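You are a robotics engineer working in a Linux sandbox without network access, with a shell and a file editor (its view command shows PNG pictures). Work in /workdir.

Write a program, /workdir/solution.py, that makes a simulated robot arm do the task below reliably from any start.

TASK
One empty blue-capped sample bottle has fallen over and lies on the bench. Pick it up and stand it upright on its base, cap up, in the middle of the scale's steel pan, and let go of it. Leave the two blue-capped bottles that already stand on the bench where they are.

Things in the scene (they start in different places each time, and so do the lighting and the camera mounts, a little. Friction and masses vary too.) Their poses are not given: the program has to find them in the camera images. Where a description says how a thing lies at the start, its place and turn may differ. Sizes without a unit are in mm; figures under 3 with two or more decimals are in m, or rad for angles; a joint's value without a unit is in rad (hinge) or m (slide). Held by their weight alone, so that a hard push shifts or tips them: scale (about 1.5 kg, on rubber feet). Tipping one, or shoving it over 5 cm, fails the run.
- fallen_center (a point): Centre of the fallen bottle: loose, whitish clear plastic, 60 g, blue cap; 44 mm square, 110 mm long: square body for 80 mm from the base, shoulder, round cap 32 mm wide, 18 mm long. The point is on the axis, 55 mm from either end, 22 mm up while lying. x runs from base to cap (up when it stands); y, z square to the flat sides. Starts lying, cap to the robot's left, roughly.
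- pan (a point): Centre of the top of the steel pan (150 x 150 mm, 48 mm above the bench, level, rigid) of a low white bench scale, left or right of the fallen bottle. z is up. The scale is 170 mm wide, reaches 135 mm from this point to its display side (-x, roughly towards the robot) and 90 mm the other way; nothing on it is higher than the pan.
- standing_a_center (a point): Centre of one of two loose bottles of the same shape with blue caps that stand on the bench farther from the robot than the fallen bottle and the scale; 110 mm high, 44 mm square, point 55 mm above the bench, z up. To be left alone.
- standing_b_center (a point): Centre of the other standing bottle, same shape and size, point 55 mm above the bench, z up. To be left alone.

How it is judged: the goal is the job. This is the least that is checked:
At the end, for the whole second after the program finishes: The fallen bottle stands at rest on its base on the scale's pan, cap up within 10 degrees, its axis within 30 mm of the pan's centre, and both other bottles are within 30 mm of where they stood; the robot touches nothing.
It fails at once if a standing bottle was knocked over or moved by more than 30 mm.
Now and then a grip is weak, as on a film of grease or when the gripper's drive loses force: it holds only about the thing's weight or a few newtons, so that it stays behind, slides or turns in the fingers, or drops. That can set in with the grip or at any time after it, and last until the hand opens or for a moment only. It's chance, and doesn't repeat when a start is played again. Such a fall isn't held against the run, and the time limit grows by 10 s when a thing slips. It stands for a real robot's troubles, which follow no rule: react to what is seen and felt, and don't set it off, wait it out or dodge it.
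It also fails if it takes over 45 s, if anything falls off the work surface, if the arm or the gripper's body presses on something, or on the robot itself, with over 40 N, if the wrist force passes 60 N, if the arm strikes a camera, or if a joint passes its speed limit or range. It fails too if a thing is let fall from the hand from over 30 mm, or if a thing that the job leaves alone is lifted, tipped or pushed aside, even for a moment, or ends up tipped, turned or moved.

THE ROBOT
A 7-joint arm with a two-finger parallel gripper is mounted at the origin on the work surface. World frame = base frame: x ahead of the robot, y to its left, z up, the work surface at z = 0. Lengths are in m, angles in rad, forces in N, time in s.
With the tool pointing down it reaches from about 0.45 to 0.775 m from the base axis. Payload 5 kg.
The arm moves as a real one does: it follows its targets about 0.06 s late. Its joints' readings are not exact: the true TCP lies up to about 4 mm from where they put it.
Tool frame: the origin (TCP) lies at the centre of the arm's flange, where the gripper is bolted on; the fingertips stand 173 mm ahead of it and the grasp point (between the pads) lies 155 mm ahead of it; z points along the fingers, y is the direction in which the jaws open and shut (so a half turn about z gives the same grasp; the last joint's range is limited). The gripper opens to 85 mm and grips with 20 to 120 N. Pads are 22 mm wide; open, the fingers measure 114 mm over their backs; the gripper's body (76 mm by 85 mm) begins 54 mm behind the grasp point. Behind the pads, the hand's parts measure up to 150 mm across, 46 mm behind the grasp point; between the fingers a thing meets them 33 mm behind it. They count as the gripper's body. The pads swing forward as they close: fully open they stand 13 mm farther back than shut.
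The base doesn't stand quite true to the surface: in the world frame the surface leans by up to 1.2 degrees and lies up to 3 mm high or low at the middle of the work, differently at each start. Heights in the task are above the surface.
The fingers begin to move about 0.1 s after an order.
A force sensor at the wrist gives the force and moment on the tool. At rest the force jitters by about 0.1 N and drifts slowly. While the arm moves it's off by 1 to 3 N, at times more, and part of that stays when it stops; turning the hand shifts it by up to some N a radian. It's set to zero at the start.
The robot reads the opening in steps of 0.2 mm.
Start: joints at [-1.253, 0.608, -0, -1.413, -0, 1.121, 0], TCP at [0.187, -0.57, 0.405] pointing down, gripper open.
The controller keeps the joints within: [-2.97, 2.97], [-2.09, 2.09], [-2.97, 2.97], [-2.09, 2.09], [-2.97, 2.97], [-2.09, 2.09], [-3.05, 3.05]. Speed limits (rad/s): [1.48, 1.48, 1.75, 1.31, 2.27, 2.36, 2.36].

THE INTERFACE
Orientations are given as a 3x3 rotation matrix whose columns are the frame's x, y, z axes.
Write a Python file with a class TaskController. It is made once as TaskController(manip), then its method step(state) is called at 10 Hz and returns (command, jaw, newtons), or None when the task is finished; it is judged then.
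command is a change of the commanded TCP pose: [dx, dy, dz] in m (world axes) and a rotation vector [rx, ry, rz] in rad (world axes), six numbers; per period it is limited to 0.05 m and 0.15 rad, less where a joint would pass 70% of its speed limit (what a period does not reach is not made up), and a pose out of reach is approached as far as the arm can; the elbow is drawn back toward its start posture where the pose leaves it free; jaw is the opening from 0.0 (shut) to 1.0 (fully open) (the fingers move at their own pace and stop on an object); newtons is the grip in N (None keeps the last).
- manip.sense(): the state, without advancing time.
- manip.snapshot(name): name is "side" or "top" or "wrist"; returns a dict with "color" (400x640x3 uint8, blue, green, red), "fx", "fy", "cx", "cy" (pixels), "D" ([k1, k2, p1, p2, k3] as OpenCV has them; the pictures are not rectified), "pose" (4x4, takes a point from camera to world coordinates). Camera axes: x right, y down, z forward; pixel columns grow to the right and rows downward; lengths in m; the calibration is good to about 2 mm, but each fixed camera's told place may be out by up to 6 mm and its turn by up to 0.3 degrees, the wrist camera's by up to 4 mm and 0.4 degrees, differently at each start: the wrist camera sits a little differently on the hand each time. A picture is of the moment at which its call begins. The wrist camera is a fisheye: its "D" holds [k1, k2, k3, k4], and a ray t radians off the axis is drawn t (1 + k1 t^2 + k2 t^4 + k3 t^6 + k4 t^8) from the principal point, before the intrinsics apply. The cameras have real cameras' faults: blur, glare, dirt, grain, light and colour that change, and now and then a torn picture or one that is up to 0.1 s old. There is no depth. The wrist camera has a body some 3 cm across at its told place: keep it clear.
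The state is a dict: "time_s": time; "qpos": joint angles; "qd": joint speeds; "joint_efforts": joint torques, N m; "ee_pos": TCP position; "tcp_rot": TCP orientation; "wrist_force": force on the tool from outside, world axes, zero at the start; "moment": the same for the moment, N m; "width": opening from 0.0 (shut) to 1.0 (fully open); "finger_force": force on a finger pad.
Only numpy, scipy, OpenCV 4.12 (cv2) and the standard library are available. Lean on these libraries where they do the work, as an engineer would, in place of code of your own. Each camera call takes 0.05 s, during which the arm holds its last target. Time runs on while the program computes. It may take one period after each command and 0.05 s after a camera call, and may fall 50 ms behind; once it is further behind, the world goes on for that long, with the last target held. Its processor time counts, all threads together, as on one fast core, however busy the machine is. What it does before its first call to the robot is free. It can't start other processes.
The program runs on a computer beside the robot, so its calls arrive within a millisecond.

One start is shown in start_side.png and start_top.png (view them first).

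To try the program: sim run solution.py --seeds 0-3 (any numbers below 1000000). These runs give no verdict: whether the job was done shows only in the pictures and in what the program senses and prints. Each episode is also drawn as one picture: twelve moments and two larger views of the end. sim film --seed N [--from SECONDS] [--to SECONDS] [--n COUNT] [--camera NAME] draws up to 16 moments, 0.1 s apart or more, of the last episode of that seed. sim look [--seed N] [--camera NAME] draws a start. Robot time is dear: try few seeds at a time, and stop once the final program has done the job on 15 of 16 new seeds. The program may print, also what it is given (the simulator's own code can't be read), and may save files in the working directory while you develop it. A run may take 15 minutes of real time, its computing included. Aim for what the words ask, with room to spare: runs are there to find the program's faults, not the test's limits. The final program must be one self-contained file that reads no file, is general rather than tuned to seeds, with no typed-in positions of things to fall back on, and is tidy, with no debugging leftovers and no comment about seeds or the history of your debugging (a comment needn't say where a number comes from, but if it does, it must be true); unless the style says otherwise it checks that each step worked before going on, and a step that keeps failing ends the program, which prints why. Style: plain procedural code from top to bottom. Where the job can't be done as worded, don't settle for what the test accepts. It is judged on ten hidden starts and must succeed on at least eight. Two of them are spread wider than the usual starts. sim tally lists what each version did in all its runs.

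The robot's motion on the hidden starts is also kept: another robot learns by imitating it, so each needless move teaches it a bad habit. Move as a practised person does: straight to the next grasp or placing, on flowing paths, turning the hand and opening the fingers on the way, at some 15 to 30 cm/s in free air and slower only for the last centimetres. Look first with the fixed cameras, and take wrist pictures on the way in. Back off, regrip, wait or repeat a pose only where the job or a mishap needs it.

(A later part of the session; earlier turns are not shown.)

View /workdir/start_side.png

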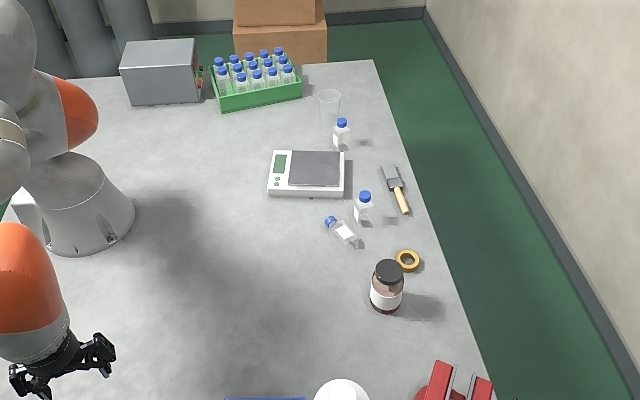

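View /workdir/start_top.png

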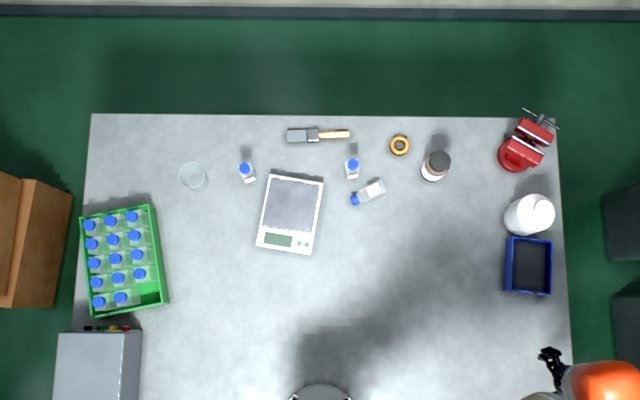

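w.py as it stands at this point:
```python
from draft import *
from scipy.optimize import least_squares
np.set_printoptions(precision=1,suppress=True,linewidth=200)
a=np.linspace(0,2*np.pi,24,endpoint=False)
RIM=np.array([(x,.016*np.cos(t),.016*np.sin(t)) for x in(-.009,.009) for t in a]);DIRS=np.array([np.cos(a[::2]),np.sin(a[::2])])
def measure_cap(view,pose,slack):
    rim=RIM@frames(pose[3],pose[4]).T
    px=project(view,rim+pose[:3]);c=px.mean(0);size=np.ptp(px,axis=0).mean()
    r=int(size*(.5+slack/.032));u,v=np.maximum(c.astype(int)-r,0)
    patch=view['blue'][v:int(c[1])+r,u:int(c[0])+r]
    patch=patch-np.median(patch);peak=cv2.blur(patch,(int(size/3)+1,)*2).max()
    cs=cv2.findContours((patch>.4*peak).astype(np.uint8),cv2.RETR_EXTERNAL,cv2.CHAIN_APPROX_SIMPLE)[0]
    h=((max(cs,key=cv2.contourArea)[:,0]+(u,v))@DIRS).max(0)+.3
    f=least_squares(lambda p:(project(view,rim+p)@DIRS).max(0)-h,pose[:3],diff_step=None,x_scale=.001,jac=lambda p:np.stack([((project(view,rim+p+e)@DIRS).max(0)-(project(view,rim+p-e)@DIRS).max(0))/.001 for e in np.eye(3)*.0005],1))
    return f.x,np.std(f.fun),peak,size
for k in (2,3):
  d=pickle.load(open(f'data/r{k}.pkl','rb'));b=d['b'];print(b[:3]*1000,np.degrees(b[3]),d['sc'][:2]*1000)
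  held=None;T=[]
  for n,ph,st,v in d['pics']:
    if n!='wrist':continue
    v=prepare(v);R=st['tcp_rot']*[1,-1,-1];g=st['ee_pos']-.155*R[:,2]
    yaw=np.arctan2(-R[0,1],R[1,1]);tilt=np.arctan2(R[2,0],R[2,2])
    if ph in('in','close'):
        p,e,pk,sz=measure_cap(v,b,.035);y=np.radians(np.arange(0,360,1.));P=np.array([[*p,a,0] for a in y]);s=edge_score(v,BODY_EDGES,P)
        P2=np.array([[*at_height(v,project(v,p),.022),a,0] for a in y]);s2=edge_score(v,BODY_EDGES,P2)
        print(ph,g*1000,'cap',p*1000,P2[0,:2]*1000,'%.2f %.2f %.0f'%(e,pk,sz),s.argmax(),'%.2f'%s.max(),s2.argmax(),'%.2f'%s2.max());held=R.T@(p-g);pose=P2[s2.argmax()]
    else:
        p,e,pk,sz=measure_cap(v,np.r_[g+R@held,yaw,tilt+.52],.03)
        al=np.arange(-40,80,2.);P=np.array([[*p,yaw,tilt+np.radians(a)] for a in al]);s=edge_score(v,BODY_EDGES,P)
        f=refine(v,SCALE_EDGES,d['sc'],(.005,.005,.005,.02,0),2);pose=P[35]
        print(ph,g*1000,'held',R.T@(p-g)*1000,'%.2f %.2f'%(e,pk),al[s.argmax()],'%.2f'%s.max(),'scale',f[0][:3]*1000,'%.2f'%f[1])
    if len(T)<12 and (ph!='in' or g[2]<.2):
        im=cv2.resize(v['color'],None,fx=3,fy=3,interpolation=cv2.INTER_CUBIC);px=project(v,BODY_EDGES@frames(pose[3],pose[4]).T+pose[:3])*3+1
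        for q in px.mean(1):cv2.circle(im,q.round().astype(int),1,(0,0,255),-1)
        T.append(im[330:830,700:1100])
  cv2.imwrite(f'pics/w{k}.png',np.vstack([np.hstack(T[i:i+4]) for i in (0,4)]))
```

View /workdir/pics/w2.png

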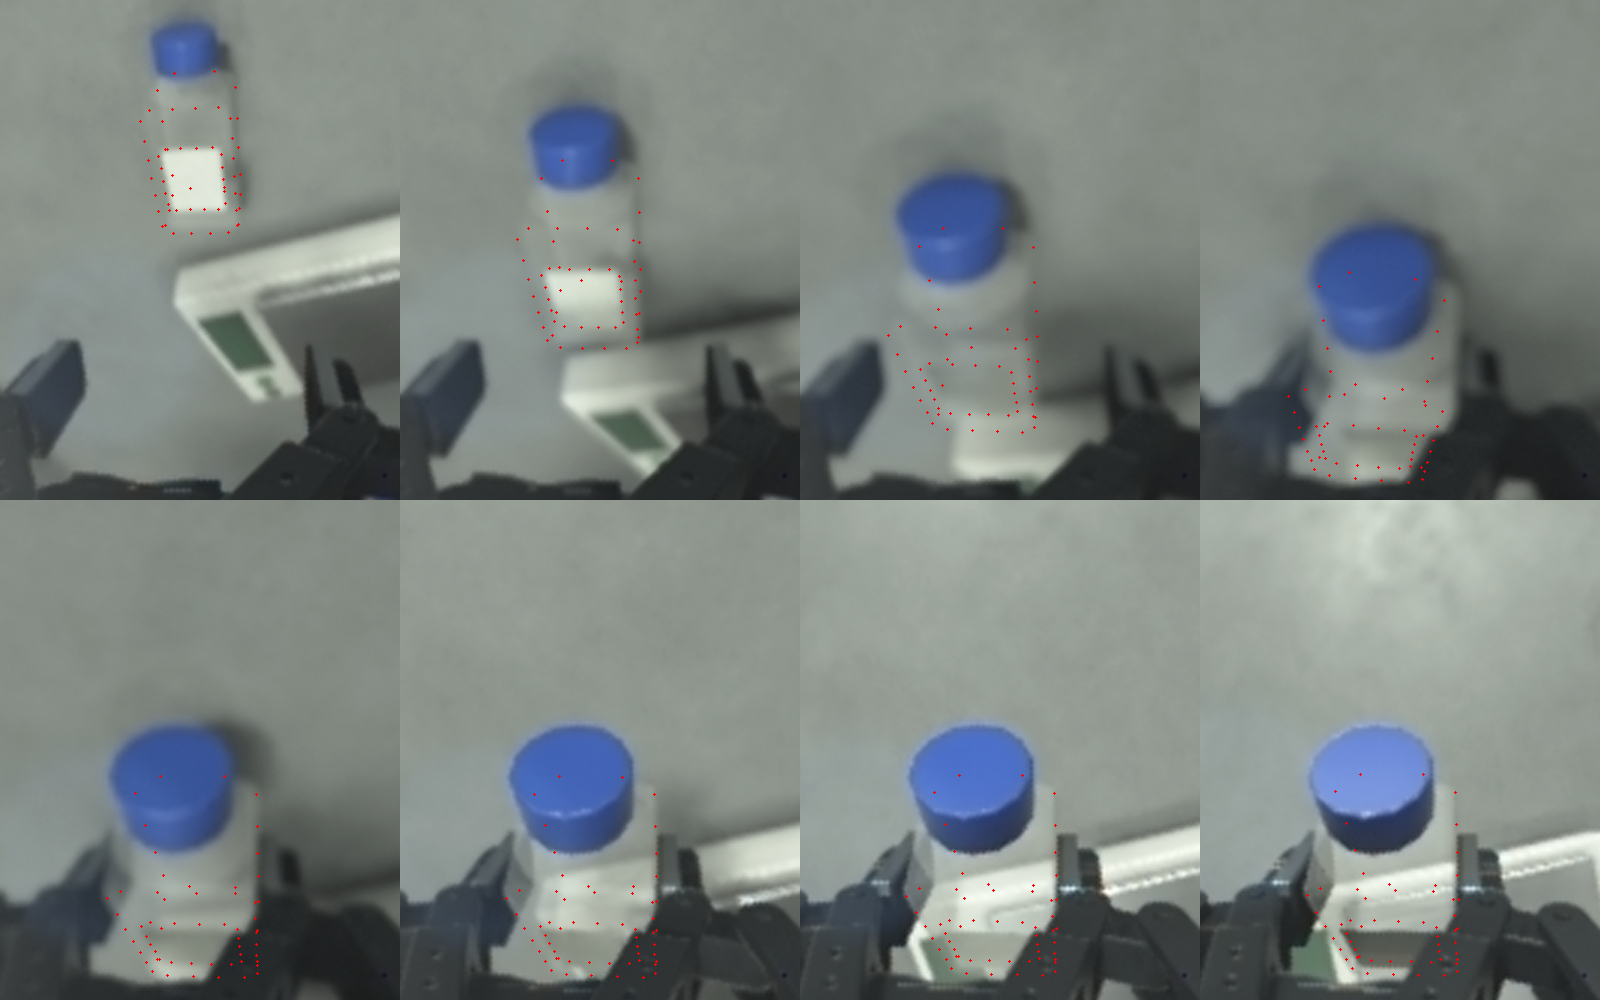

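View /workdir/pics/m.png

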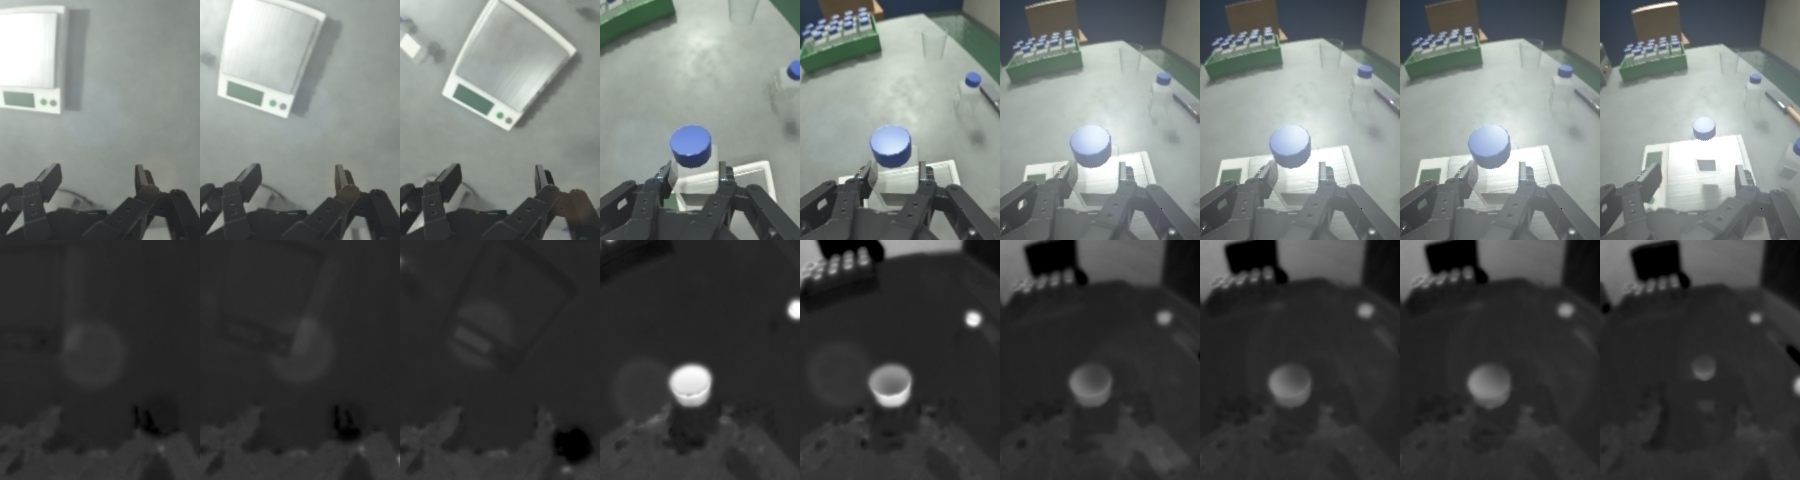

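```bash
cd /workdir; cat > solution.py <<'E'
"""Stand the fallen sample bottle upright in the middle of the scale's pan.

The fixed cameras find the bottles and the scale. The hand takes the bottle across its flat sides,
leaning over the cap, swings it upright on the way to the pan and sets it down by touch. The wrist
camera corrects both goals on the way and watches the cap for slips.

A pose is [x, y, z, yaw, pitch]; pitch raises the frame's x axis above the horizontal.
  hand:   origin at the grasp point, x towards the wrist camera, z from the fingers to the wrist
  bottle: origin at the centre of the cap, x from base to cap
  scale:  origin on the bench under the centre of the pan, x away from the display
"held" is the bottle's pose in the hand's frame; its pitch is the hand's lean.
"""
from types import SimpleNamespace

import cv2
import numpy as np
from scipy.interpolate import BSpline
from scipy.spatial.transform import Rotation

# Things
HALF = 0.022                                    # half the bottle's width
CAP_AT = 0.101                                  # from the base to the centre of the cap
PAN_Z, CASE_Z = 0.048, 0.038
CASE_MIDDLE, CASE_HALF = np.array([-0.0225, 0.0]), np.array([0.1125, 0.085])
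DISPLAY = np.array([-0.109, 0.020, CASE_Z])

# Robot
PERIOD = 0.1
LAG = 0.53                                      # share of its last step by which the arm trails
TOOL = 0.155
STROKE = 0.085
LINKS = [0.36, 0.0, 0.42, 0.0, 0.40, 0.0, 0.126]
JOINT_AXES = np.array([(0, 0, 1), (0, 1, 0), (0, 0, 1), (0, -1, 0), (0, 0, 1), (0, 1, 0), (0, 0, 1)], float)
JOINT_RANGE = np.array([2.97, 2.09, 2.97, 2.09, 2.97, 2.09, 3.05])
JOINT_SPEED = np.array([1.48, 1.48, 1.75, 1.31, 2.27, 2.36, 2.36])
POSTURE_PULL = np.array([0, 0.5, 0.5, 0.5, 0.5, 0.5, 0])    # 1/s, towards the start posture
FLIP = np.array([1, -1, -1])                    # between the tool's axes and the hand's
HAND_BALLS = np.array([                         # x, y, z, radius: knuckles, body, camera, wrist
    (0, 0.055, 0.045, 0.022), (0, -0.055, 0.045, 0.022), (0, 0, 0.09, 0.045), (0, 0, 0.15, 0.05),
    (0.075, -0.025, 0.123, 0.02), (0, 0, 0.215, 0.06), (0, 0, 0.281, 0.085)])

# Manner of working
GRASP_AT = np.array([-0.044, 0.0, 0.008])       # grasp point in the bottle's frame
GRIP = 25.0
OPENING = 0.075
SPEED, TURN_RATE = 0.28, 1.1
OVERRUN = 0.015                                 # how far below the expected surface to feel for it
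CENTRED = 0.02
ATTEMPTS = 4
UP = np.array([0, 0, 1.0, 0, 0])


# ---------------------------------------------------------------- geometry

def frames(yaw, pitch):
    cy, sy, cp, sp = np.broadcast_arrays(np.cos(yaw), np.sin(yaw), np.cos(pitch), np.sin(pitch))
    rows = [cp * cy, -sy, -sp * cy, cp * sy, cy, -sp * sy, sp, 0 * sp, cp]
    return np.stack(rows, -1).reshape(*cy.shape, 3, 3)


def place(points, poses):
    """Points of a frame (m, 3) in the world, for one pose or an array of them."""
    return points @ np.swapaxes(frames(poses[..., 3], poses[..., 4]), -1, -2) + poses[..., None, :3]


def grid(*axes):
    return np.stack(np.meshgrid(*axes, indexing="ij"), -1).reshape(-1, len(axes))


def wrap(angle):
    return (angle + np.pi) % (2 * np.pi) - np.pi


def beside_scale(points, scale):
    """Horizontal distance from the scale's case, negative over it."""
    local = (points[..., :2] - scale[:2]) @ frames(scale[3], 0)[:2, :2]
    return (np.abs(local - CASE_MIDDLE) - CASE_HALF).max(-1)


def polyline(corners, step):
    """Short segments (n, 2, 3) along the lines that join the corners."""
    corners = np.array(corners, float)
    cuts = [np.linspace(a, b, max(1, round(np.linalg.norm(b - a) / step)) + 1) for a, b in zip(corners, corners[1:])]
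    return np.concatenate([np.stack([c[:-1], c[1:]], 1) for c in cuts])


def rectangle(x0, x1, y0, y1, z, step):
    return polyline([(x0, y0, z), (x1, y0, z), (x1, y1, z), (x0, y1, z), (x0, y0, z)], step)


def rim(x, degrees):
    return polyline([(x, 0.016 * np.sin(a), 0.016 * np.cos(a)) for a in np.radians(degrees)], 1.0)


SCALE_EDGES = np.concatenate([rectangle(-0.075, 0.075, -0.075, 0.075, PAN_Z, 0.025),
                              rectangle(-0.135, 0.090, -0.085, 0.085, CASE_Z, 0.03),
                              rectangle(-0.126, -0.092, -0.022, 0.062, CASE_Z, 0.012)])
CAP_EDGES = np.concatenate([rim(0.009, range(0, 361, 18)), rim(-0.009, range(-81, 46, 14))])
ROLLS = Rotation.from_euler("x", [0, 90, 180, 270], degrees=True).as_matrix()
SIDE_EDGES = polyline([(-0.025, HALF, HALF), (-CAP_AT, HALF, HALF), (-CAP_AT, -HALF, HALF)], 0.015)
LABEL_EDGES = rectangle(-0.083, -0.043, -0.016, 0.016, HALF, 0.013)
BOTTLE_EDGES = np.concatenate([edges @ roll.T for edges in (SIDE_EDGES, LABEL_EDGES) for roll in ROLLS])


# ---------------------------------------------------------------- pictures

def project(view, points):
    q = (points - view["pose"][:3, 3]) @ view["pose"][:3, :3]
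    x, y, z, k = q[..., 0], q[..., 1], q[..., 2], view["D"]
    if len(k) == 4:
        r = np.hypot(x, y) + 1e-9
        t = np.arctan2(r, z)
        s = t * np.polyval([*k[::-1], 1.0], np.minimum(t * t, 4.0)) / r
    else:
        s = np.polyval([k[4], k[1], k[0], 1.0], (x * x + y * y) / (z * z)) / z
    return np.stack([x * s * view["fx"] + view["cx"], y * s * view["fy"] + view["cy"]], -1).astype(np.float32)


def sight_line(view, pixel):
    """The camera's place and the unit direction in which it sees a pixel."""
    K = np.array([[view["fx"], 0, view["cx"]], [0, view["fy"], view["cy"]], [0, 0, 1]])
    undistort = cv2.fisheye.undistortPoints if len(view["D"]) == 4 else cv2.undistortPoints
    direction = view["pose"][:3, :3] @ np.append(undistort(np.array([[pixel]], float), K, view["D"]), 1.0)
    return view["pose"][:3, 3], direction / np.linalg.norm(direction)


def at_height(view, point, z):
    """Slide a point along the camera's line of sight to the height z."""
    eye = view["pose"][:3, 3]
    return eye + (point - eye) * (z - eye[2]) / (point[2] - eye[2])


def take_picture(robot, camera):
    """A snapshot with maps of blueness, greenness and edge direction that hardly depend on exposure."""
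    view = robot.manip.snapshot(camera)
    b, g, r = cv2.split(cv2.GaussianBlur(view["color"].astype(np.float32), (0, 0), 0.8))
    grey = (b + g + r) / 3
    middle = np.s_[80:260:3, 180:460:3]
    floor = 0.15 * float(np.median(grey[middle])) + 4
    b, g, r = (cv2.log(c + floor) for c in (b, g, r))
    blue, green = b - 0.4 * g - 0.6 * r, g - 0.4 * b - 0.6 * r
    field, power = 0, 0
    for channel in (grey, 4 * floor * blue) if camera == "wrist" else (grey,):
        gx, gy = cv2.Sobel(channel, -1, 1, 0), cv2.Sobel(channel, -1, 0, 1)
        field = field + cv2.merge([gx * gx - gy * gy, 2 * gx * gy])
        power = power + gx * gx + gy * gy
    power = (power + cv2.blur(power, (7, 7))) / 2 + 9 * float(np.median(power[middle])) + 100
    edges = cv2.GaussianBlur(field / power[..., None], (0, 0), 0.8)
    return dict(view, blue=blue - np.median(blue[middle]), green=green - np.median(green[middle]), edges=edges)


def edge_match(view, model, poses):
    """How well each segment of a model lies along an edge in the picture, for each pose."""
    pixels = project(view, place(model.reshape(-1, 3), poses))
    a, b = pixels[:, 0::2], pixels[:, 1::2]
    found = cv2.remap(view["edges"], (a + b) / 2, None, cv2.INTER_LINEAR)
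    dx, dy = b[..., 0] - a[..., 0], b[..., 1] - a[..., 1]
    return (found[..., 0] * (dy * dy - dx * dx) - 2 * found[..., 1] * dx * dy) / (dx * dx + dy * dy + 0.1)


def refine(view, model, pose, steps, reach=2):
    """The best pose near the given one and its score; a step of zero holds that coordinate."""
    for zoom, n in ((1.0, reach), (0.45, 1), (0.2, 1)):
        poses = pose + zoom * grid(*[np.arange(-n, n + 1) * s if s else [0.0] for s in steps])
        scores = edge_match(view, model, poses).mean(1)
        pose = poses[scores.argmax()]
    return pose, scores.max()


def bottle_scores(view, cap, yaws, pitch):
    """Score of the bottle's body for each yaw about a cap; the label may be on any side."""
    shifts = np.array([(0, 0, 0), (1, 0, 0), (-1, 0, 0), (0, 1, 0), (0, -1, 0)]) * 0.003
    poses = np.c_[np.tile(cap + shifts, (len(yaws), 1)), np.repeat(yaws, len(shifts))]
    match = edge_match(view, BOTTLE_EDGES, np.c_[poses, np.full(len(poses), pitch)])
    body, labels = np.split(match, [4 * len(SIDE_EDGES)], axis=1)
    scores = 0.6 * body.mean(1) + 0.4 * labels.reshape(len(poses), 4, -1).mean(2).max(1)
    return scores.reshape(len(yaws), -1).max(1)


def spots(view, colour, least):
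    """Small patches of a colour over the bench, strongest first, as points on their lines of sight."""
    cell, size = 0.003, 25
    xs, ys = np.arange(0.2, 0.93, cell), np.arange(-0.48, 0.48, cell)
    plane = grid(xs, ys, [CASE_Z]).reshape(len(xs), len(ys), 3)
    image = cv2.GaussianBlur(cv2.remap(view[colour], project(view, plane), None, cv2.INTER_LINEAR), (0, 0), 1.6)
    kernel = np.ones((size, size), np.uint8)
    image = np.minimum(cv2.morphologyEx(image, cv2.MORPH_TOPHAT, kernel), image + least / 3)
    peaks = np.argwhere((image == cv2.dilate(image, kernel)) & (image > least))
    found = []
    for i, j in sorted(peaks, key=lambda p: -image[tuple(p)])[:12]:
        window = np.s_[max(i - size // 2, 0):i + size // 2 + 1, max(j - size // 2, 0):j + size // 2 + 1]
        weights = np.clip(image[window] / image[i, j] - 0.35, 0, 0.3)
        found.append(np.average(plane[window].reshape(-1, 3), 0, weights.ravel()))
    return found


def cap_sight(view, bottle, slack):
    """Line of sight to the blue patch within about slack of the expected cap, or None."""
    outline = project(view, place(CAP_EDGES[:, 0], bottle))
    size = np.ptp(outline, axis=0).max()
    centre, reach = project(view, bottle[:3]).astype(int), int(size * (0.5 + slack / 0.032))
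    (u0, v0), (u1, v1) = np.maximum(centre - reach, 0), np.maximum(centre + reach, 0)
    patch = view["blue"][v0:v1, u0:u1]
    if min(patch.shape) < size:
        return None
    patch = patch - np.median(patch)
    smooth = cv2.blur(patch, (int(size / 2) + 1,) * 2)
    _, peak, _, where = cv2.minMaxLoc(smooth)
    if peak < 0.06:
        return None
    contours = cv2.findContours((patch > 0.4 * peak).astype(np.uint8), cv2.RETR_EXTERNAL, cv2.CHAIN_APPROX_SIMPLE)[0]
    hull = max(map(cv2.convexHull, contours), key=lambda c: cv2.pointPolygonTest(c, where, True))
    m = cv2.moments(hull)
    if not 0.15 < m["m00"] / size ** 2 < 2.5:
        return None
    return sight_line(view, (u0 + m["m10"] / m["m00"], v0 + m["m01"] / m["m00"]))


# ---------------------------------------------------------------- finding things

def find_scale(views):
    """The scale's pose and score in each view, starting from green patches that may be its display."""
    yaws = np.radians(np.arange(-54, 55, 3.0))
    guesses = []
    for display in [p for view in views for p in spots(view, "green", 0.012)[:7]]:
        poses = np.c_[display - frames(yaws, 0) @ DISPLAY, yaws, 0 * yaws]
        scores = sum(edge_match(view, SCALE_EDGES, poses).mean(1) for view in views)
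        guesses.append((scores.max(), poses[scores.argmax()]))
    fits = [[refine(view, SCALE_EDGES, pose, (0.005, 0.005, 0, 0.03, 0), 3) for view in views]
            for _, pose in sorted(guesses, key=lambda g: -g[0])[:3]]
    return max(fits, key=lambda fit: sum(score for _, score in fit), default=[])


def find_standing(views, clearest):
    """Caps of the standing bottles: those that both cameras put at standing height, or else the far ones."""
    top, side = caps = [[at_height(view, p, CAP_AT) for p in spots(view, "blue", 0.1)] for view in views]
    paired = [(a + b) / 2 for a in top for b in side if np.linalg.norm(a - b) < 0.028]
    if len(paired) >= 2:
        return paired
    alone = [p for p in caps[clearest] if sum(np.linalg.norm(p - other) < 0.1 for other in caps[clearest]) == 1]
    return sorted(alone[:3], key=lambda p: -p[0])[:2]


def resting_poses(view, spot, scale, dropped):
    """The (cap height, pitch) pairs at which a bottle could rest with its cap on this line of sight."""
    lying, standing = (HALF, 0.0), (CAP_AT, np.pi / 2)
    if not dropped:
        return [lying]
    gap = beside_scale(at_height(view, spot, 0.06), scale)
    poses = [lying, standing] if gap > -0.03 else []
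    if gap < 0.06:
        poses += [(PAN_Z + z, pitch) for z, pitch in (lying, standing)]
    if -0.06 < gap < 0.11:
        poses += [(0.02, -0.4), (0.065, 0.45), (0.085, 0.7)]
    return poses


def find_bottle(views, scene, dropped):
    """The pose of the loose bottle that best explains blue patches and edges in all views, or None."""
    yaws = np.radians(np.arange(0, 360, 4.0))
    seen = [[p for p in spots(view, "blue", 0.1)[:8]
             if all(np.linalg.norm(at_height(view, p, cap[2]) - cap) > 0.03 for cap in scene.standing)]
            for view in views]
    best, best_score, tried = None, 0.3, set()
    for i, view in enumerate(views):
        for spot in seen[i]:
            for z, pitch in resting_poses(view, spot, scene.scale, dropped):
                cap = at_height(view, spot, z)
                group = {j: k for j, other in enumerate(views) for k, p in enumerate(seen[j])
                         if np.linalg.norm(at_height(other, p, z) - cap) < 0.03}
                key = (z, *group.items())
                if key in tried or not 0.35 < np.hypot(*cap[:2]) < 0.86:
                    continue
                tried.add(key)
                caps = [at_height(views[j], seen[j][k], z) for j, k in group.items()]
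                each = np.array([bottle_scores(views[j], c, yaws, pitch) for j, c in zip(group, caps)])
                scores = each.sum(0) + 0.15 * len(caps) - 5 * np.linalg.norm(np.std(caps, 0))
                if scores.max() > best_score:
                    weights = np.maximum(each[:, scores.argmax()], 0.1)
                    best = np.r_[np.average(caps, 0, weights), yaws[scores.argmax()], pitch]
                    best_score = scores.max()
    return best


def survey(robot):
    """The scale, the standing bottles and the fallen one, from the fixed cameras; None if any is missing."""
    views = [take_picture(robot, camera) for camera in ("top", "side")]
    fits = find_scale(views)
    scores = np.array([score for _, score in fits])
    if not fits or scores.max() < 0.3:
        return None
    scale = np.average([pose for pose, _ in fits], 0, scores ** 2)
    scene = SimpleNamespace(scale=scale, scale_fits=[(scale, 0.01)], standing=find_standing(views, scores.argmax()))
    scene.bottle = find_bottle(views, scene, dropped=False)
    return scene if scene.bottle is not None and len(scene.standing) >= 2 else None


def update_scale(view, scene):
    """Add a wrist picture's fit of the scale; the weighted median sets late or torn pictures aside."""
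    pose, score = refine(view, SCALE_EDGES, scene.scale, (0.006, 0.006, 0.004, 0.02, 0))
    if score > 0.4:
        scene.scale_fits.append((pose, (score - 0.3) ** 2))
        poses, weights = map(np.array, zip(*scene.scale_fits))
        scene.scale = np.quantile(poses, 0.5, axis=0, weights=weights, method="inverted_cdf")


def update_bottle(view, velocity, bottle, spread):
    """Kalman update of the cap's place from a wrist picture, and the yaw that it shows; None if unseen."""
    sight = cap_sight(view, bottle, 0.035)
    if sight is None:
        return None
    eye, direction = sight
    across = np.linalg.svd(direction[None])[2][1:]
    late = 0.04 * across @ velocity
    noise = (0.0005 + 0.005 * np.linalg.norm(bottle[:3] - eye)) ** 2 * np.eye(2) + np.outer(late, late)
    gain = spread @ across.T @ np.linalg.inv(across @ spread @ across.T + noise)
    cap = bottle[:3] + gain @ across @ (eye - bottle[:3])
    yaw = bottle[3]
    if bottle[4] < 1.0:
        turns = np.radians(np.r_[-180:-20:5, -20:20, 20:180:5])
        scores = bottle_scores(view, eye + direction * ((cap - eye) @ direction), yaw + turns, bottle[4])
        scores -= 0.12 * np.minimum(np.abs(turns), 0.8)
        if scores.max() > 0.15:
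            yaw += turns[scores.argmax()]
    return np.r_[cap, yaw, bottle[4]], spread - gain @ across @ spread


def fit_held(view, held):
    """The bottle's pose in the hand from its cap's rims, in a view posed in the hand's frame; or None."""
    pose, score = refine(view, CAP_EDGES, held, (0.001, 0.001, 0.0015, 0, 0.04), 1)
    sight = cap_sight(view, held, 0.04)
    if sight is not None:
        eye, direction = sight
        distances = np.linalg.norm(held[:3] - eye) + np.arange(-0.024, 0.045, 0.004)
        poses = np.array([[*(eye + d * direction), 0, pitch] for d, pitch in grid(distances, np.arange(-0.5, 1.3, 0.1))])
        start = poses[edge_match(view, CAP_EDGES, poses).mean(1).argmax()]
        moved, moved_score = refine(view, CAP_EDGES, start, (0.0015, 0.0012, 0.002, 0, 0.06))
        if moved_score > 1.15 * score:
            pose, score = moved, moved_score
    return pose if score > 0.35 else None


# ---------------------------------------------------------------- planning

def arm_model(q):
    """Grasp point, hand axes and the grasp point's Jacobian for an array of joint vectors."""
    R, p, axes, origins = np.eye(3), np.zeros((len(q), 3)), [], []
    for angle, axis, link in zip(q.T, JOINT_AXES, LINKS):
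        R = R @ Rotation.from_rotvec(angle[:, None] * axis).as_matrix()
        axes.append(R @ axis)
        origins.append(p)
        p = p + link * R[:, :, 2]
    p = p + TOOL * R[:, :, 2]
    axes, origins = np.stack(axes, 2), np.stack(origins, 2)
    return p, R * [-1, 1, -1], np.concatenate([np.cross(axes, p[:, :, None] - origins, axis=1), axes], 1)


def joint_paths(robot, paths):
    """The joint motion that the controller will make along each path, and each path's worst miss."""
    q = np.tile(robot.state["qpos"], (len(paths), 1))
    joints, miss = [q], np.zeros(len(paths))
    targets, times = frames(paths[..., 3], paths[..., 4]), step_times(paths)
    for k in range(1, paths.shape[1]):
        p, R, J = arm_model(q)
        miss = np.maximum(miss, np.linalg.norm(p - paths[:, k - 1, :3], axis=1))
        error = np.c_[paths[:, k, :3] - p, np.cross(R, targets[:, k], axis=1).sum(2) / 2]
        pull = POSTURE_PULL * (robot.start_joints - q) * times[:, k - 1, None]
        Jt = J.transpose(0, 2, 1)
        q = q + pull + (Jt @ np.linalg.solve(J @ Jt + 1e-4 * np.eye(6), error[..., None] - J @ pull[..., None]))[..., 0]
        joints.append(q)
    return np.stack(joints, 1), miss


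def step_times(paths, joints=None):
    """The time each step of a path needs at full speed."""
    steps = np.diff(paths, axis=-2)
    times = np.maximum(np.linalg.norm(steps[..., :3], axis=-1) / SPEED, np.linalg.norm(steps[..., 3:], axis=-1) / TURN_RATE)
    if joints is not None:
        times = np.maximum(times, (np.abs(np.diff(joints, axis=-2)) / (0.6 * JOINT_SPEED)).max(-1))
    return np.maximum(times, 1e-4)


def curve(controls):
    """Poses along the smooth curve that the control poses shape."""
    degree = min(3, len(controls) - 1)
    knots = np.r_[[0] * degree, np.linspace(0, 1, len(controls) - degree + 1), [1] * degree]
    return BSpline(knots, np.array(controls), degree)(np.linspace(0, 1, 36))


def schedule(robot, path, creep, overrun=0.0):
    """One pose per period along a path, slowing to the speed creep for its last overrun metres."""
    joints = joint_paths(robot, path[None])[0][0]
    clock = np.r_[0, step_times(path, joints).cumsum()]
    ticks = np.linspace(0, clock[-1], 600)
    fine = np.stack([np.interp(ticks, clock, column) for column in path.T], 1)
    lengths = np.linalg.norm(np.diff(fine[:, :3], axis=0), axis=1)
    left = lengths[::-1].cumsum()[::-1] - overrun
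    allowed = np.maximum(np.maximum(creep, 1.8 * left), 4.5 * (left - overrun))
    middle = (ticks[1:] + ticks[:-1]) / 2
    pace = np.minimum(1, np.sqrt(2 * np.minimum(middle / 0.45, (clock[-1] - middle) / 0.3)))
    clock = np.r_[0, np.maximum(np.diff(ticks) / pace, lengths / allowed).cumsum()]
    ticks = np.linspace(0, clock[-1], int(clock[-1] / PERIOD) + 2)[1:]
    return np.stack([np.interp(ticks, clock, column) for column in fine.T], 1)


def path_costs(robot, scene, paths):
    """Duration of each path in seconds, plus penalties for nearing joint limits or things."""
    joints, miss = joint_paths(robot, paths)
    cost = step_times(paths, joints).sum(1) + 1000 * np.maximum(miss - 0.008, 0)
    cost += 60 * np.maximum(np.abs(joints) - JOINT_RANGE + 0.15, 0).max((1, 2))
    balls, radius = place(HAND_BALLS[:, :3], paths), HAND_BALLS[:, 3]
    height = balls[..., 2]
    gaps = [height, np.maximum(beside_scale(balls, scene.scale), height - PAN_Z)]
    for cap in scene.standing:
        gaps.append(np.hypot(np.linalg.norm(balls[..., :2] - cap[:2], axis=-1), np.maximum(height - 0.09, 0)) - 0.031)
    cost += 300 * np.maximum(0.025 - (np.min(gaps, 0) - radius), 0).max((1, 2))
    # Other things stand among the far bottles and at the bench's ends, so stay high over those parts.
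    far = balls[..., 0] + radius - min(cap[0] for cap in scene.standing) + 0.03
    cost += 30 * np.maximum(np.minimum(far, 0.14 - height + radius), 0).max((1, 2))
    cost += 20 * np.maximum(np.abs(balls[:, -1, :, 1]) - 0.4, 0).max(1)
    return cost


def grasp_pose(bottle, lean):
    return np.r_[place(GRASP_AT[None], bottle)[0], bottle[3], bottle[4] - lean]


def stand_pose(scale, held, yaw):
    """The hand's pose that stands the held bottle in the middle of the pan."""
    pitch = np.pi / 2 - held[4]
    return np.r_[scale[:3] + (0, 0, PAN_Z + CAP_AT) - frames(yaw, pitch) @ held[:3], yaw, pitch]


def nominal_held(lean):
    return np.r_[-frames(0, lean) @ GRASP_AT, 0, lean]


def reach_path(hand, grasp, bottle):
    out = np.r_[frames(bottle[3], bottle[4])[:, 2], 0, 0]
    over = grasp + 0.07 * out
    over[2] = max(0.2, over[2] + 0.09)
    middle = (hand + over) / 2
    middle[:2] *= (np.hypot(*hand[:2]) + np.hypot(*over[:2])) / 2 / np.hypot(*middle[:2])
    middle[2] = max(hand[2], over[2])
    return curve([hand, middle, over, grasp + 0.07 * out + 0.02 * UP, grasp + 0.04 * out, grasp])


def carry_path(hand, goal):
    """Up, across above the scale while turning, and down to a little below the goal."""
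    across = hand + (goal - hand) * (0.15, 0.15, 0, 0.25, 0.25)
    over = goal.copy()
    across[2] = over[2] = max(0.175, goal[2] + 0.075)
    lift = hand + UP * np.clip(across[2] - hand[2], 0, 0.07)
    return curve([hand, lift, across, over, goal + 0.04 * UP, goal + 0.015 * UP, goal - OVERRUN * UP])


def stand_paths(scene, hand, held):
    """Ways to the pan, one for each heading that the hand may have there."""
    yaws = np.arctan2(scene.scale[1], scene.scale[0]) + np.radians([45, 60, 75, 90, 110, -55, -80, -105])
    return [carry_path(hand, stand_pose(scene.scale, held, yaw)) for yaw in yaws]


def plan_reach(robot, scene):
    """The bottle's pose (its yaw unwrapped), lean and path of the grasp that makes the whole job cheapest."""
    bottle = scene.bottle
    bearing = np.arctan2(bottle[1], bottle[0])
    turns = np.arange(4) * np.pi / 2 if bottle[4] > 1.0 else np.array([0, -2 * np.pi, 2 * np.pi])
    offsets = wrap(bottle[3] + turns - bearing) if bottle[4] > 1.0 else wrap(bottle[3] - bearing) + turns
    options, paths = [], []
    for offset, lean in grid(offsets[np.abs(offsets) < 4.0], np.radians([6, 14, 22, 30])):
        pose = np.r_[bottle[:3], bearing + offset, bottle[4]]
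        grasp = grasp_pose(pose, lean)
        reach = reach_path(robot.hand, grasp, pose)
        for carry in stand_paths(scene, grasp, nominal_held(lean)):
            options.append((pose, lean, reach))
            paths.append(np.r_[reach, carry[1:]])
    costs = path_costs(robot, scene, np.array(paths)) - 3 * np.array([lean for _, lean, _ in options])
    return options[costs.argmin()] if costs.min() < 30 else None


def finger_opening(scene, grasp):
    """As wide as usual, or narrower where a finger would come down on the scale."""
    for opening in np.arange(OPENING, 0.055, -0.004):
        corners = grid([-0.013, 0.013], [-opening / 2 - 0.015, opening / 2 + 0.015], [0.0])
        if grasp[2] > PAN_Z + 0.02 or beside_scale(place(corners, grasp), scene.scale).min() > 0.005:
            break
    return opening


def steer(path, change):
    """Bend the rest of a path so that it ends changed by the given amount, in more steps if it must."""
    needed = int(max(np.linalg.norm(change[:3]) / 0.006, np.linalg.norm(change[3:]) / 0.05)) + 1
    steps = max(needed, len(path) // 2)
    path = np.r_[np.tile(path[0], (max(needed - len(path) // 2, 0), 1)), path] if needed > 2 else path
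    share = np.minimum(np.arange(1, len(path) + 1) / min(steps, len(path)), 1)
    return path + np.outer(share * share * (3 - 2 * share), change)


# ---------------------------------------------------------------- moving

def tool_pose(hand):
    R = frames(hand[3], hand[4]) * FLIP
    return hand[:3] - TOOL * R[:, 2], Rotation.from_matrix(R)


def start_robot(manip, state):
    R, p = state["tcp_rot"], state["ee_pos"]
    hand = np.r_[p + TOOL * R[:, 2], np.arctan2(R[1, 0], R[0, 0]), np.arcsin(R[2, 0])]
    return SimpleNamespace(manip=manip, state=state, start_joints=state["qpos"], start_hand=hand, hand=hand,
                           velocity=np.zeros(5), opening=STROKE, target=(p, Rotation.from_matrix(R)))


def move(robot, hand):
    """Spend one period going to a hand pose, and keep track of any part that the controller drops."""
    (p0, R0), (p, R) = robot.target, tool_pose(hand)
    shift, turn = p - p0, (R * R0.inv()).as_rotvec()
    robot.velocity, robot.hand = (hand - robot.hand) / PERIOD, hand
    robot.state = yield np.r_[shift, turn], robot.opening / STROKE, GRIP
    short = robot.state["ee_pos"] - (p - LAG * shift)
    unturned = (Rotation.from_matrix(robot.state["tcp_rot"]) * R.inv()).as_rotvec() + LAG * turn
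    robot.target = p + 0.6 * short, Rotation.from_rotvec(0.6 * unturned) * R


def travel(robot, controls):
    for hand in schedule(robot, curve([robot.hand, *controls]), SPEED):
        yield from move(robot, hand)


def brake(robot):
    while np.linalg.norm(robot.velocity[:3]) > 0.08 or np.linalg.norm(robot.velocity[3:]) > 0.3:
        yield from move(robot, robot.hand + 0.5 * PERIOD * robot.velocity)


def ease_off(robot):
    """Take back most of the last step after touching something."""
    yield from move(robot, robot.hand - 0.8 * PERIOD * robot.velocity)


def gap(robot):
    return robot.state["width"] * STROKE


def holding(robot):
    return 0.036 < gap(robot) < 0.05


def in_hand_frame(robot, view):
    """The same wrist picture, with its pose given in the hand's frame."""
    hand = np.eye(4)
    hand[:3, :3] = robot.state["tcp_rot"] * FLIP
    hand[:3, 3] = robot.state["ee_pos"] - TOOL * hand[:3, 2]
    return dict(view, pose=np.linalg.inv(hand) @ view["pose"])


def open_fingers(robot, opening):
    robot.opening = opening
    for _ in range(10):
        yield from move(robot, robot.hand)
        if gap(robot) > min(opening - 0.002, 0.054):
            return True
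    return False


def close_fingers(robot):
    robot.opening = 0.0
    for step in range(10):
        before = gap(robot)
        yield from move(robot, robot.hand)
        if robot.state["finger_force"] > 0.7 * GRIP and holding(robot) or step > 2 and before - gap(robot) < 0.0005:
            break


# ---------------------------------------------------------------- the job's steps

def reach(robot, scene, lean, path):
    """Go down around the bottle, correcting from the wrist camera. Returns what went wrong, or None."""
    planned = goal = path[-1]
    path = schedule(robot, path, 0.06)
    robot.opening = finger_opening(scene, goal)
    spread = np.diag([0.012, 0.012, 0.005 if scene.bottle[4] == 0 else 0.012]) ** 2
    looks, sightings = [0.27, 0.15, 0.06], 0
    force = robot.state["wrist_force"]
    while len(path):
        distance = np.linalg.norm(robot.hand[:3] - goal[:3])
        if looks and distance < looks[0]:
            looks = [d for d in looks if d <= distance]
            view = take_picture(robot, "wrist")
            update = update_bottle(view, robot.velocity[:3], scene.bottle, spread)
            if update is not None:
                (scene.bottle, spread), sightings = update, sightings + 1
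                change = grasp_pose(scene.bottle, lean) - goal
                path, goal = steer(path, change), goal + change
                robot.opening = finger_opening(scene, goal)
            if abs(goal[3] - planned[3]) > 0.6 or not (looks or sightings):
                yield from brake(robot)
                return "the bottle is not as the first pictures showed it"
            if distance > 0.1:
                update_scale(view, scene)
        yield from move(robot, path[0])
        path = path[1:]
        if np.linalg.norm(robot.state["wrist_force"] - force) > 10:
            yield from ease_off(robot)
            yield from move(robot, robot.hand + 0.003 * UP)
            return None if distance < 0.012 else "the hand touched something on its way to the bottle"
        force = 0.7 * force + 0.3 * robot.state["wrist_force"]
    return None


def grip(robot, scene, lean):
    """Close on the bottle, once more if the grip is limp. Returns the hold, or None."""
    opening = robot.opening
    yield from close_fingers(robot)
    if holding(robot) and robot.state["finger_force"] < 0.4 * GRIP:
        print("The grip is weak; gripping again.")
        yield from open_fingers(robot, opening)
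        yield from close_fingers(robot)
    if not holding(robot):
        return None
    view = in_hand_frame(robot, take_picture(robot, "wrist"))
    held = nominal_held(lean)
    seen = fit_held(view, held)
    # Slips are judged against this first fit, so that the fit's own bias drops out.
    if seen is None or abs(seen[4] - lean) > 0.2:
        seen = held
    return SimpleNamespace(held=held, seen=seen, slips=0)


def check_hold(robot, view, hold):
    """Follow the bottle if it has slid or turned in the fingers. False if it can't be stood up like that."""
    seen = fit_held(in_hand_frame(robot, view), hold.seen)
    if seen is None:
        return False
    change = seen - hold.seen
    if np.linalg.norm(change[:3]) > 0.005 or abs(change[4]) > 0.1:
        hold.held, hold.seen, hold.slips = hold.held + change, seen, hold.slips + 1
        print("The bottle moved in the fingers by %.0f mm and %.0f degrees."
              % (1000 * np.linalg.norm(change[:3]), np.degrees(change[4])))
    along, _, out = -frames(0, hold.held[4]).T @ hold.held[:3]
    return 0.05 < hold.held[4] < 1.2 and along > -0.07 and out < 0.028


def stand_up(robot, scene, hold):
    """Carry the bottle to the pan and lower it until it touches. Returns "down", "askew" or "lost"."""
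    paths = np.array(stand_paths(scene, robot.hand, hold.held))
    path = paths[path_costs(robot, scene, paths).argmin()]
    goal = path[-1] + OVERRUN * UP
    path = schedule(robot, path, 0.015, OVERRUN)
    flight = np.flatnonzero(path[:, 2] > goal[2] + 0.04)[-1]
    looks = {len(path) - step for step in (min(6, flight // 3), 2 * flight // 3, flight)}
    force = robot.state["wrist_force"][2]
    while len(path):
        if len(path) in looks or robot.state["finger_force"] < 0.4 * GRIP and len(path) % 3 == 0:
            looks.discard(len(path))
            view, slips = take_picture(robot, "wrist"), hold.slips
            if not check_hold(robot, view, hold) and not check_hold(robot, take_picture(robot, "wrist"), hold):
                yield from brake(robot)
                return "askew"
            if hold.slips > slips:
                looks.add(len(path) - 4)
            update_scale(view, scene)
            change = stand_pose(scene.scale, hold.held, goal[3]) - goal
            path, goal = steer(path, change), goal + change
        yield from move(robot, path[0])
        path = path[1:]
        if not holding(robot):
            yield from brake(robot)
            return "lost"
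        low = np.linalg.norm(robot.hand[:3] - goal[:3]) < 0.03
        if robot.state["wrist_force"][2] - force > (4.5 if low else 12):
            yield from ease_off(robot)
            if not low:
                return "askew"
            break
        force = 0.6 * force + 0.4 * robot.state["wrist_force"][2]
    check_hold(robot, take_picture(robot, "wrist"), hold)
    return "down" if abs(robot.hand[4] + hold.held[4] - np.pi / 2) < 0.2 else "askew"


def lay_down(robot, scene, hold):
    """Put a badly held bottle back where it was picked up, so that it can be gripped afresh."""
    goal = grasp_pose(scene.bottle, np.clip(hold.held[4], -0.4, 0.5))
    lowest = place(grid([-CAP_AT, 0.009], [0.0], [-HALF, HALF]), hold.held) @ frames(0, goal[4])[2]
    floor = scene.bottle[2] - (CAP_AT if scene.bottle[4] > 1.0 else HALF)
    goal[2] = max(floor - lowest.min(), goal[2] + OVERRUN / 2)
    near = np.linalg.norm(robot.hand[:2] - goal[:2]) < 0.03
    path = curve([robot.hand, goal + 0.02 * UP, goal - OVERRUN * UP]) if near else carry_path(robot.hand, goal)
    force = robot.state["wrist_force"][2]
    for hand in schedule(robot, path, 0.02, OVERRUN):
        yield from move(robot, hand)
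        if not holding(robot):
            yield from brake(robot)
            break
        if hand[2] < goal[2] + 0.04 and robot.state["wrist_force"][2] - force > 6:
            yield from ease_off(robot)
            break
        force = 0.6 * force + 0.4 * robot.state["wrist_force"][2]


def withdraw(robot):
    back = np.r_[frames(robot.hand[3], robot.hand[4])[:, 2], 0, 0]
    yield from travel(robot, [robot.hand + 0.045 * back, robot.hand + 0.08 * back + 0.02 * UP])


def stands_on_pan(robot, scene):
    """Whether the wrist camera sees the cap where that of a bottle upright in the middle of the pan is."""
    cap = np.r_[scene.scale[:3] + (0, 0, PAN_Z + CAP_AT), robot.hand[3], np.pi / 2]
    view = take_picture(robot, "wrist")
    sight = cap_sight(view, cap, CENTRED)
    if sight is None:
        return False
    eye, direction = sight
    cap[:3] = at_height(view, eye + direction, cap[2])
    _, score = refine(view, CAP_EDGES, cap, (0.002, 0.002, 0.002, 0, 0))
    return score > 0.3 and np.linalg.norm(cap[:2] - scene.scale[:2]) < CENTRED


def look_again(robot, scene):
    """Find the bottle after a mishap: from above it, or else with the arm out of the fixed cameras' way."""
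    above = robot.hand * (1, 1, 0, 1, 0) + 0.21 * UP
    above[:2] -= 0.06 * frames(above[3], 0)[:2, 0]
    above[:2] *= np.clip(np.hypot(*above[:2]), 0.48, 0.68) / np.hypot(*above[:2])
    aside = (above + robot.start_hand) / 2
    aside[:2] *= 0.55 / np.hypot(*aside[:2])
    for lookout in (above, aside):
        yield from travel(robot, [robot.hand + UP * max(0.17 - robot.hand[2], 0), lookout])
        yield from move(robot, lookout)
        bottle = find_bottle([take_picture(robot, camera) for camera in ("wrist", "top", "side")], scene, dropped=True)
        if bottle is not None:
            return bottle
    return None


def job(manip, state):
    robot = start_robot(manip, state)
    scene = survey(robot) or survey(robot) or survey(robot)
    if scene is None:
        print("Giving up: the fixed cameras don't show the scale and all three bottles.")
        return
    for _ in range(ATTEMPTS):
        plan = plan_reach(robot, scene)
        if plan is None:
            print("Giving up: there is no safe way to grip the bottle where it lies.")
            return
        scene.bottle, lean, path = plan
        trouble = yield from reach(robot, scene, lean, path)
        opening = robot.opening
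        if trouble is None:
            hold = yield from grip(robot, scene, lean)
            outcome = "missed" if hold is None else (yield from stand_up(robot, scene, hold))
            if outcome == "askew":
                yield from lay_down(robot, scene, hold)
            if not (yield from open_fingers(robot, OPENING if outcome == "down" else opening)):
                print("Giving up: the fingers don't open.")
                return
            if outcome == "down":
                yield from withdraw(robot)
                if stands_on_pan(robot, scene):
                    print("Done: the bottle stands on the pan.")
                    return
            trouble = {"missed": "the fingers did not close on the bottle's sides",
                       "lost": "the bottle slipped out of the fingers",
                       "askew": "the bottle sat too badly in the fingers to stand it up",
                       "down": "the wrist camera does not show the bottle standing on the pan"}[outcome]
        print("Looking again: %s." % trouble)
        scene.bottle = yield from look_again(robot, scene)
        if scene.bottle is None:
            print("Giving up: the cameras don't show the bottle any more.")
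            return
        if scene.bottle[2] > PAN_Z + 0.09 and np.linalg.norm(scene.bottle[:2] - scene.scale[:2]) < CENTRED:
            print("Done: the bottle stands on the pan.")
            return
    print("Giving up after %d attempts: %s." % (ATTEMPTS, trouble))


class TaskController:
    def __init__(self, manip):
        self.manip = manip
        self.job = None

    def step(self, state):
        try:
            if self.job is None:
                self.job = job(self.manip, state)
                return next(self.job)
            return self.job.send(state)
        except StopIteration:
            return None
E
cat > t1.py <<'E'
from solution import *
import pickle,time,sys
np.set_printoptions(precision=3,suppress=True,linewidth=200)
class M:
    def __init__(s,d):s.d=d
    def snapshot(s,n):return s.d[n][0]
for i in range(12):
    d=pickle.load(open(f'data/s{i}.pkl','rb'));r=start_robot(M(d),d['state']);t=time.process_time()
    sc=survey(r);t1=time.process_time()
    if sc is None: print(i,None);continue
    b,lean,path=plan_reach(r,sc);t2=time.process_time()
    print(i,'%.2f %.2f'%(t1-t,t2-t1),sc.scale,b,np.degrees(b[3]).round(),np.array(sc.standing)[:,:2].ravel(),np.degrees(lean).round(),len(schedule(r,path,.06)))
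for k in (2,3):
  d=pickle.load(open(f'data/r{k}.pkl','rb'));b=d['b'];S=np.diag([.012,.012,.005])**2;held=nominal_held(.52);sc=SimpleNamespace(scale=d['sc'],scale_fits=[(d['sc'],.01)])
  for n,ph,st,v in d['pics']:
    if n!='wrist':continue
    r=SimpleNamespace(manip=M({'wrist':[v]}),state=st);t=time.process_time();v=take_picture(r,'wrist');t0=time.process_time()
    f=refine(v, SCALE_EDGES, sc.scale, (0.006, 0.006, 0.004, 0.02, 0));update_scale(v,sc);t1=time.process_time()
    if ph=='in':
        u=update_bottle(v,np.zeros(3),b,S)
        if u: b,S=u
        o=(b[:3]*1000,np.degrees(b[3]).round(),u is None)
    else:
        w=in_hand_frame(r,v);h=fit_held(w,held)
        if h is not None: held=h;o=(h[:3]*1000,np.degrees(h[4]).round(1),edge_match(w,CAP_EDGES,h[None]).mean().round(2))
        else:o=[None]
    print(ph,*o,'| scale',f[0][:3]*1000,f[1].round(2),'%.3f %.3f %.3f'%(t0-t,(t1-t0)/2,time.process_time()-t1))
print(nominal_held(.52))
E
OMP_NUM_THREADS=1 python3 t1.py
```

```text
0 0.29 0.11 [ 0.579 -0.043 -0.     0.109  0.   ] [0.659 0.204 0.022 0.838 0.   ] 48.0 [ 0.766 -0.104  0.79   0.181] 30.0 43
1 0.26 0.20 [ 0.443  0.237  0.    -0.054  0.   ] [ 0.555 -0.131  0.022  2.513  0.   ] 144.0 [ 0.805 -0.127  0.73   0.13 ] 22.0 45
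2 0.23 0.15 [ 0.59  -0.07  -0.    -0.224  0.   ] [0.596 0.182 0.022 1.047 0.   ] 60.0 [ 0.755 -0.125  0.794  0.108] 30.0 41
3 0.26 0.14 [ 0.565  0.078  0.    -0.168  0.   ] [ 0.53  -0.194  0.022  1.815  0.   ] 104.0 [ 0.793 -0.082  0.765  0.095] 30.0 39
4 0.26 0.11 [ 0.622 -0.264 -0.    -0.173  0.   ] [0.618 0.161 0.022 1.117 0.   ] 64.0 [ 0.78   0.213  0.777 -0.077] 30.0 40
5 0.22 0.12 [ 0.546  0.288 -0.    -0.229  0.   ] [ 0.529 -0.167  0.022  1.047  0.   ] 60.0 [ 0.858 -0.081  0.778  0.109] 30.0 32
6 0.20 0.11 [ 0.548 -0.068 -0.    -0.092  0.   ] [0.539 0.226 0.022 1.815 0.   ] 104.0 [ 0.745  0.089  0.798 -0.113] 30.0 42
7 0.21 0.11 [0.45  0.301 0.    0.159 0.   ] [ 0.601 -0.174  0.022  1.047  0.   ] 60.0 [ 0.742 -0.121  0.806  0.087] 30.0 32
8 0.26 0.11 [ 0.576 -0.146  0.    -0.077  0.   ] [0.489 0.176 0.022 1.676 0.   ] 96.0 [ 0.777  0.099  0.803 -0.116] 30.0 39
9 0.24 0.16 [0.505 0.098 0.    0.19  0.   ] [ 0.441 -0.179  0.022  2.025  0.   ] 116.0 [ 0.804 -0.026  0.751  0.148] 14.0 40
10 0.25 0.12 [ 0.488 -0.236 -0.     0.168  0.   ] [0.583 0.106 0.022 0.698 0.   ] 40.0 [ 0.76  -0.072  0.804  0.172] 30.0 38
11 0.24 0.15 [ 0.404 -0.209 -0.    -0.194  0.   ] [ 0.555  0.465  0.022 -1.885  0.   ] -108.0 [ 0.786  0.14   0.761 -0.144] 30.0 54
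in [588.155 188.208  23.029] 60.0 False | scale [581.068 -68.675   1.4  ] 0.92 0.074 0.026 0.021
in [587.033 186.827  23.311] 60.0 False | scale [581.068 -65.975  -1.2  ] 1.03 0.039 0.026 0.018
in [586.016 183.704  24.804] 60.0 False | scale [579.868 -67.175  -3.8  ] 1.05 0.038 0.026 0.019
in [585.705 180.239  27.153] 59.0 False | scale [581.068 -65.675  -2.   ] 1.0 0.039 0.026 0.018
in [585.649 178.391  28.921] 58.0 False | scale [579.868 -68.675  -2.8  ] 0.81 0.039 0.026 0.018
in [585.712 178.577  28.637] 61.0 False | scale [577.768 -77.675  -4.2  ] 0.86 0.039 0.027 0.019
in [585.817 178.978  27.744] 60.0 False | scale [576.268 -77.975  -3.4  ] 0.53 0.037 0.026 0.019
in [585.875 179.167  26.896] 58.0 False | scale [570.568 -51.275   2.   ] 0.27 0.040 0.026 0.020
close [32.565 -0.341  4.193] 28.0 0.95 | scale [583.768 -51.275  -3.4  ] 0.18 0.048 0.025 0.029
carry [31.915 -0.141  3.218] 27.5 0.97 | scale [575.068 -51.275   6.8  ] 0.25 0.038 0.024 0.027
carry [31.665 -0.341  4.343] 31.3 1.07 | scale [577.768 -79.175  -6.8  ] 0.33 0.020 0.025 0.028
carry [32.015 -0.341  4.868] 32.1 1.12 | scale [582.268 -59.975  -5.2  ] 0.24 0.019 0.026 0.026
carry [32.015 -0.341  4.568] 32.1 1.08 | scale [579.868 -64.475  -5.   ] 0.25 0.019 0.024 0.028
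carry [31.815 -0.341  4.268] 29.8 0.95 | scale [585.868 -65.975 -12.6  ] 0.19 0.030 0.025 0.028
carry [31.815  0.409  3.968] 29.8 0.9 | scale [581.068 -65.675  -3.8  ] 0.29 0.019 0.025 0.028
carry [31.265  1.159  3.443] 30.8 0.85 | scale [581.068 -65.675  -3.8  ] 0.39 0.023 0.027 0.028
open [31.915  1.159  5.918] 32.3 0.82 | scale [581.068 -64.475  -4.6  ] 0.39 0.018 0.026 0.031
out None | scale [582.568 -61.175  -8.2  ] 0.59 0.027 0.025 0.006
in [ 529.306 -185.066   22.929] 104.0 False | scale [564.164  75.637   9.   ] 0.74 0.028 0.026 0.018
in [ 529.521 -184.576   22.701] 104.0 False | scale [564.164  80.137   6.   ] 0.6 0.020 0.025 0.018
in [ 529.888 -184.214   22.238] 103.0 False | scale [564.164  82.837   4.2  ] 0.19 0.019 0.025 0.017
in [ 529.982 -184.181   22.156] 102.0 False | scale [558.164  60.937   0.   ] 0.04 0.018 0.024 0.018
in [ 529.989 -184.345   22.478] 102.0 False | scale [548.264  59.737  -1.6  ] 0.0 0.019 0.024 0.018
in [ 529.729 -184.189   22.118] 102.0 False | scale [570.164  63.637  17.8  ] 0.03 0.018 0.024 0.017
in [ 529.44  -183.89    21.082] 101.0 False | scale [578.864  73.537   7.2  ] 0.03 0.018 0.025 0.018
in [ 529.236 -183.737   20.22 ] 101.0 False | scale [568.964  60.937  13.8  ] 0.05 0.019 0.027 0.020
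close [55.248  1.82   7.292] 27.8 0.96 | scale [566.264  59.737   3.6  ] 0.05 0.019 0.026 0.028
carry [55.248  1.62   7.592] 27.8 0.99 | scale [567.464  59.737  14.8  ] 0.05 0.019 0.026 0.027
carry [55.048  1.17   8.792] 31.6 1.03 | scale [550.964  69.637  13.   ] 0.2 0.020 0.026 0.027
carry [55.048  1.42   8.117] 32.6 1.08 | scale [564.164  89.137   3.2  ] 0.91 0.020 0.026 0.027
carry [55.048  1.22   7.742] 32.6 1.08 | scale [561.464  90.337   0.6  ] 0.85 0.018 0.025 0.027
carry [55.048  1.22   8.417] 31.6 1.07 | scale [560.864  90.637  -2.2  ] 0.56 0.021 0.025 0.028
carry [55.048  1.47   9.242] 30.8 1.02 | scale [562.964  85.837   4.6  ] 0.34 0.020 0.026 0.027
carry [55.048  1.47   8.942] 31.2 1.08 | scale [562.964  90.337   0.6  ] 0.4 0.020 0.025 0.027
open [55.298  1.47   9.317] 30.8 1.07 | scale [560.864  90.637  -3.   ] 0.49 0.018 0.026 0.027
out [ 53.246  -3.74  -17.411] -4.2 0.39 | scale [561.464  90.637  -1.8  ] 0.69 0.018 0.025 0.027
[0.042 0.    0.015 0.    0.52 ]
```

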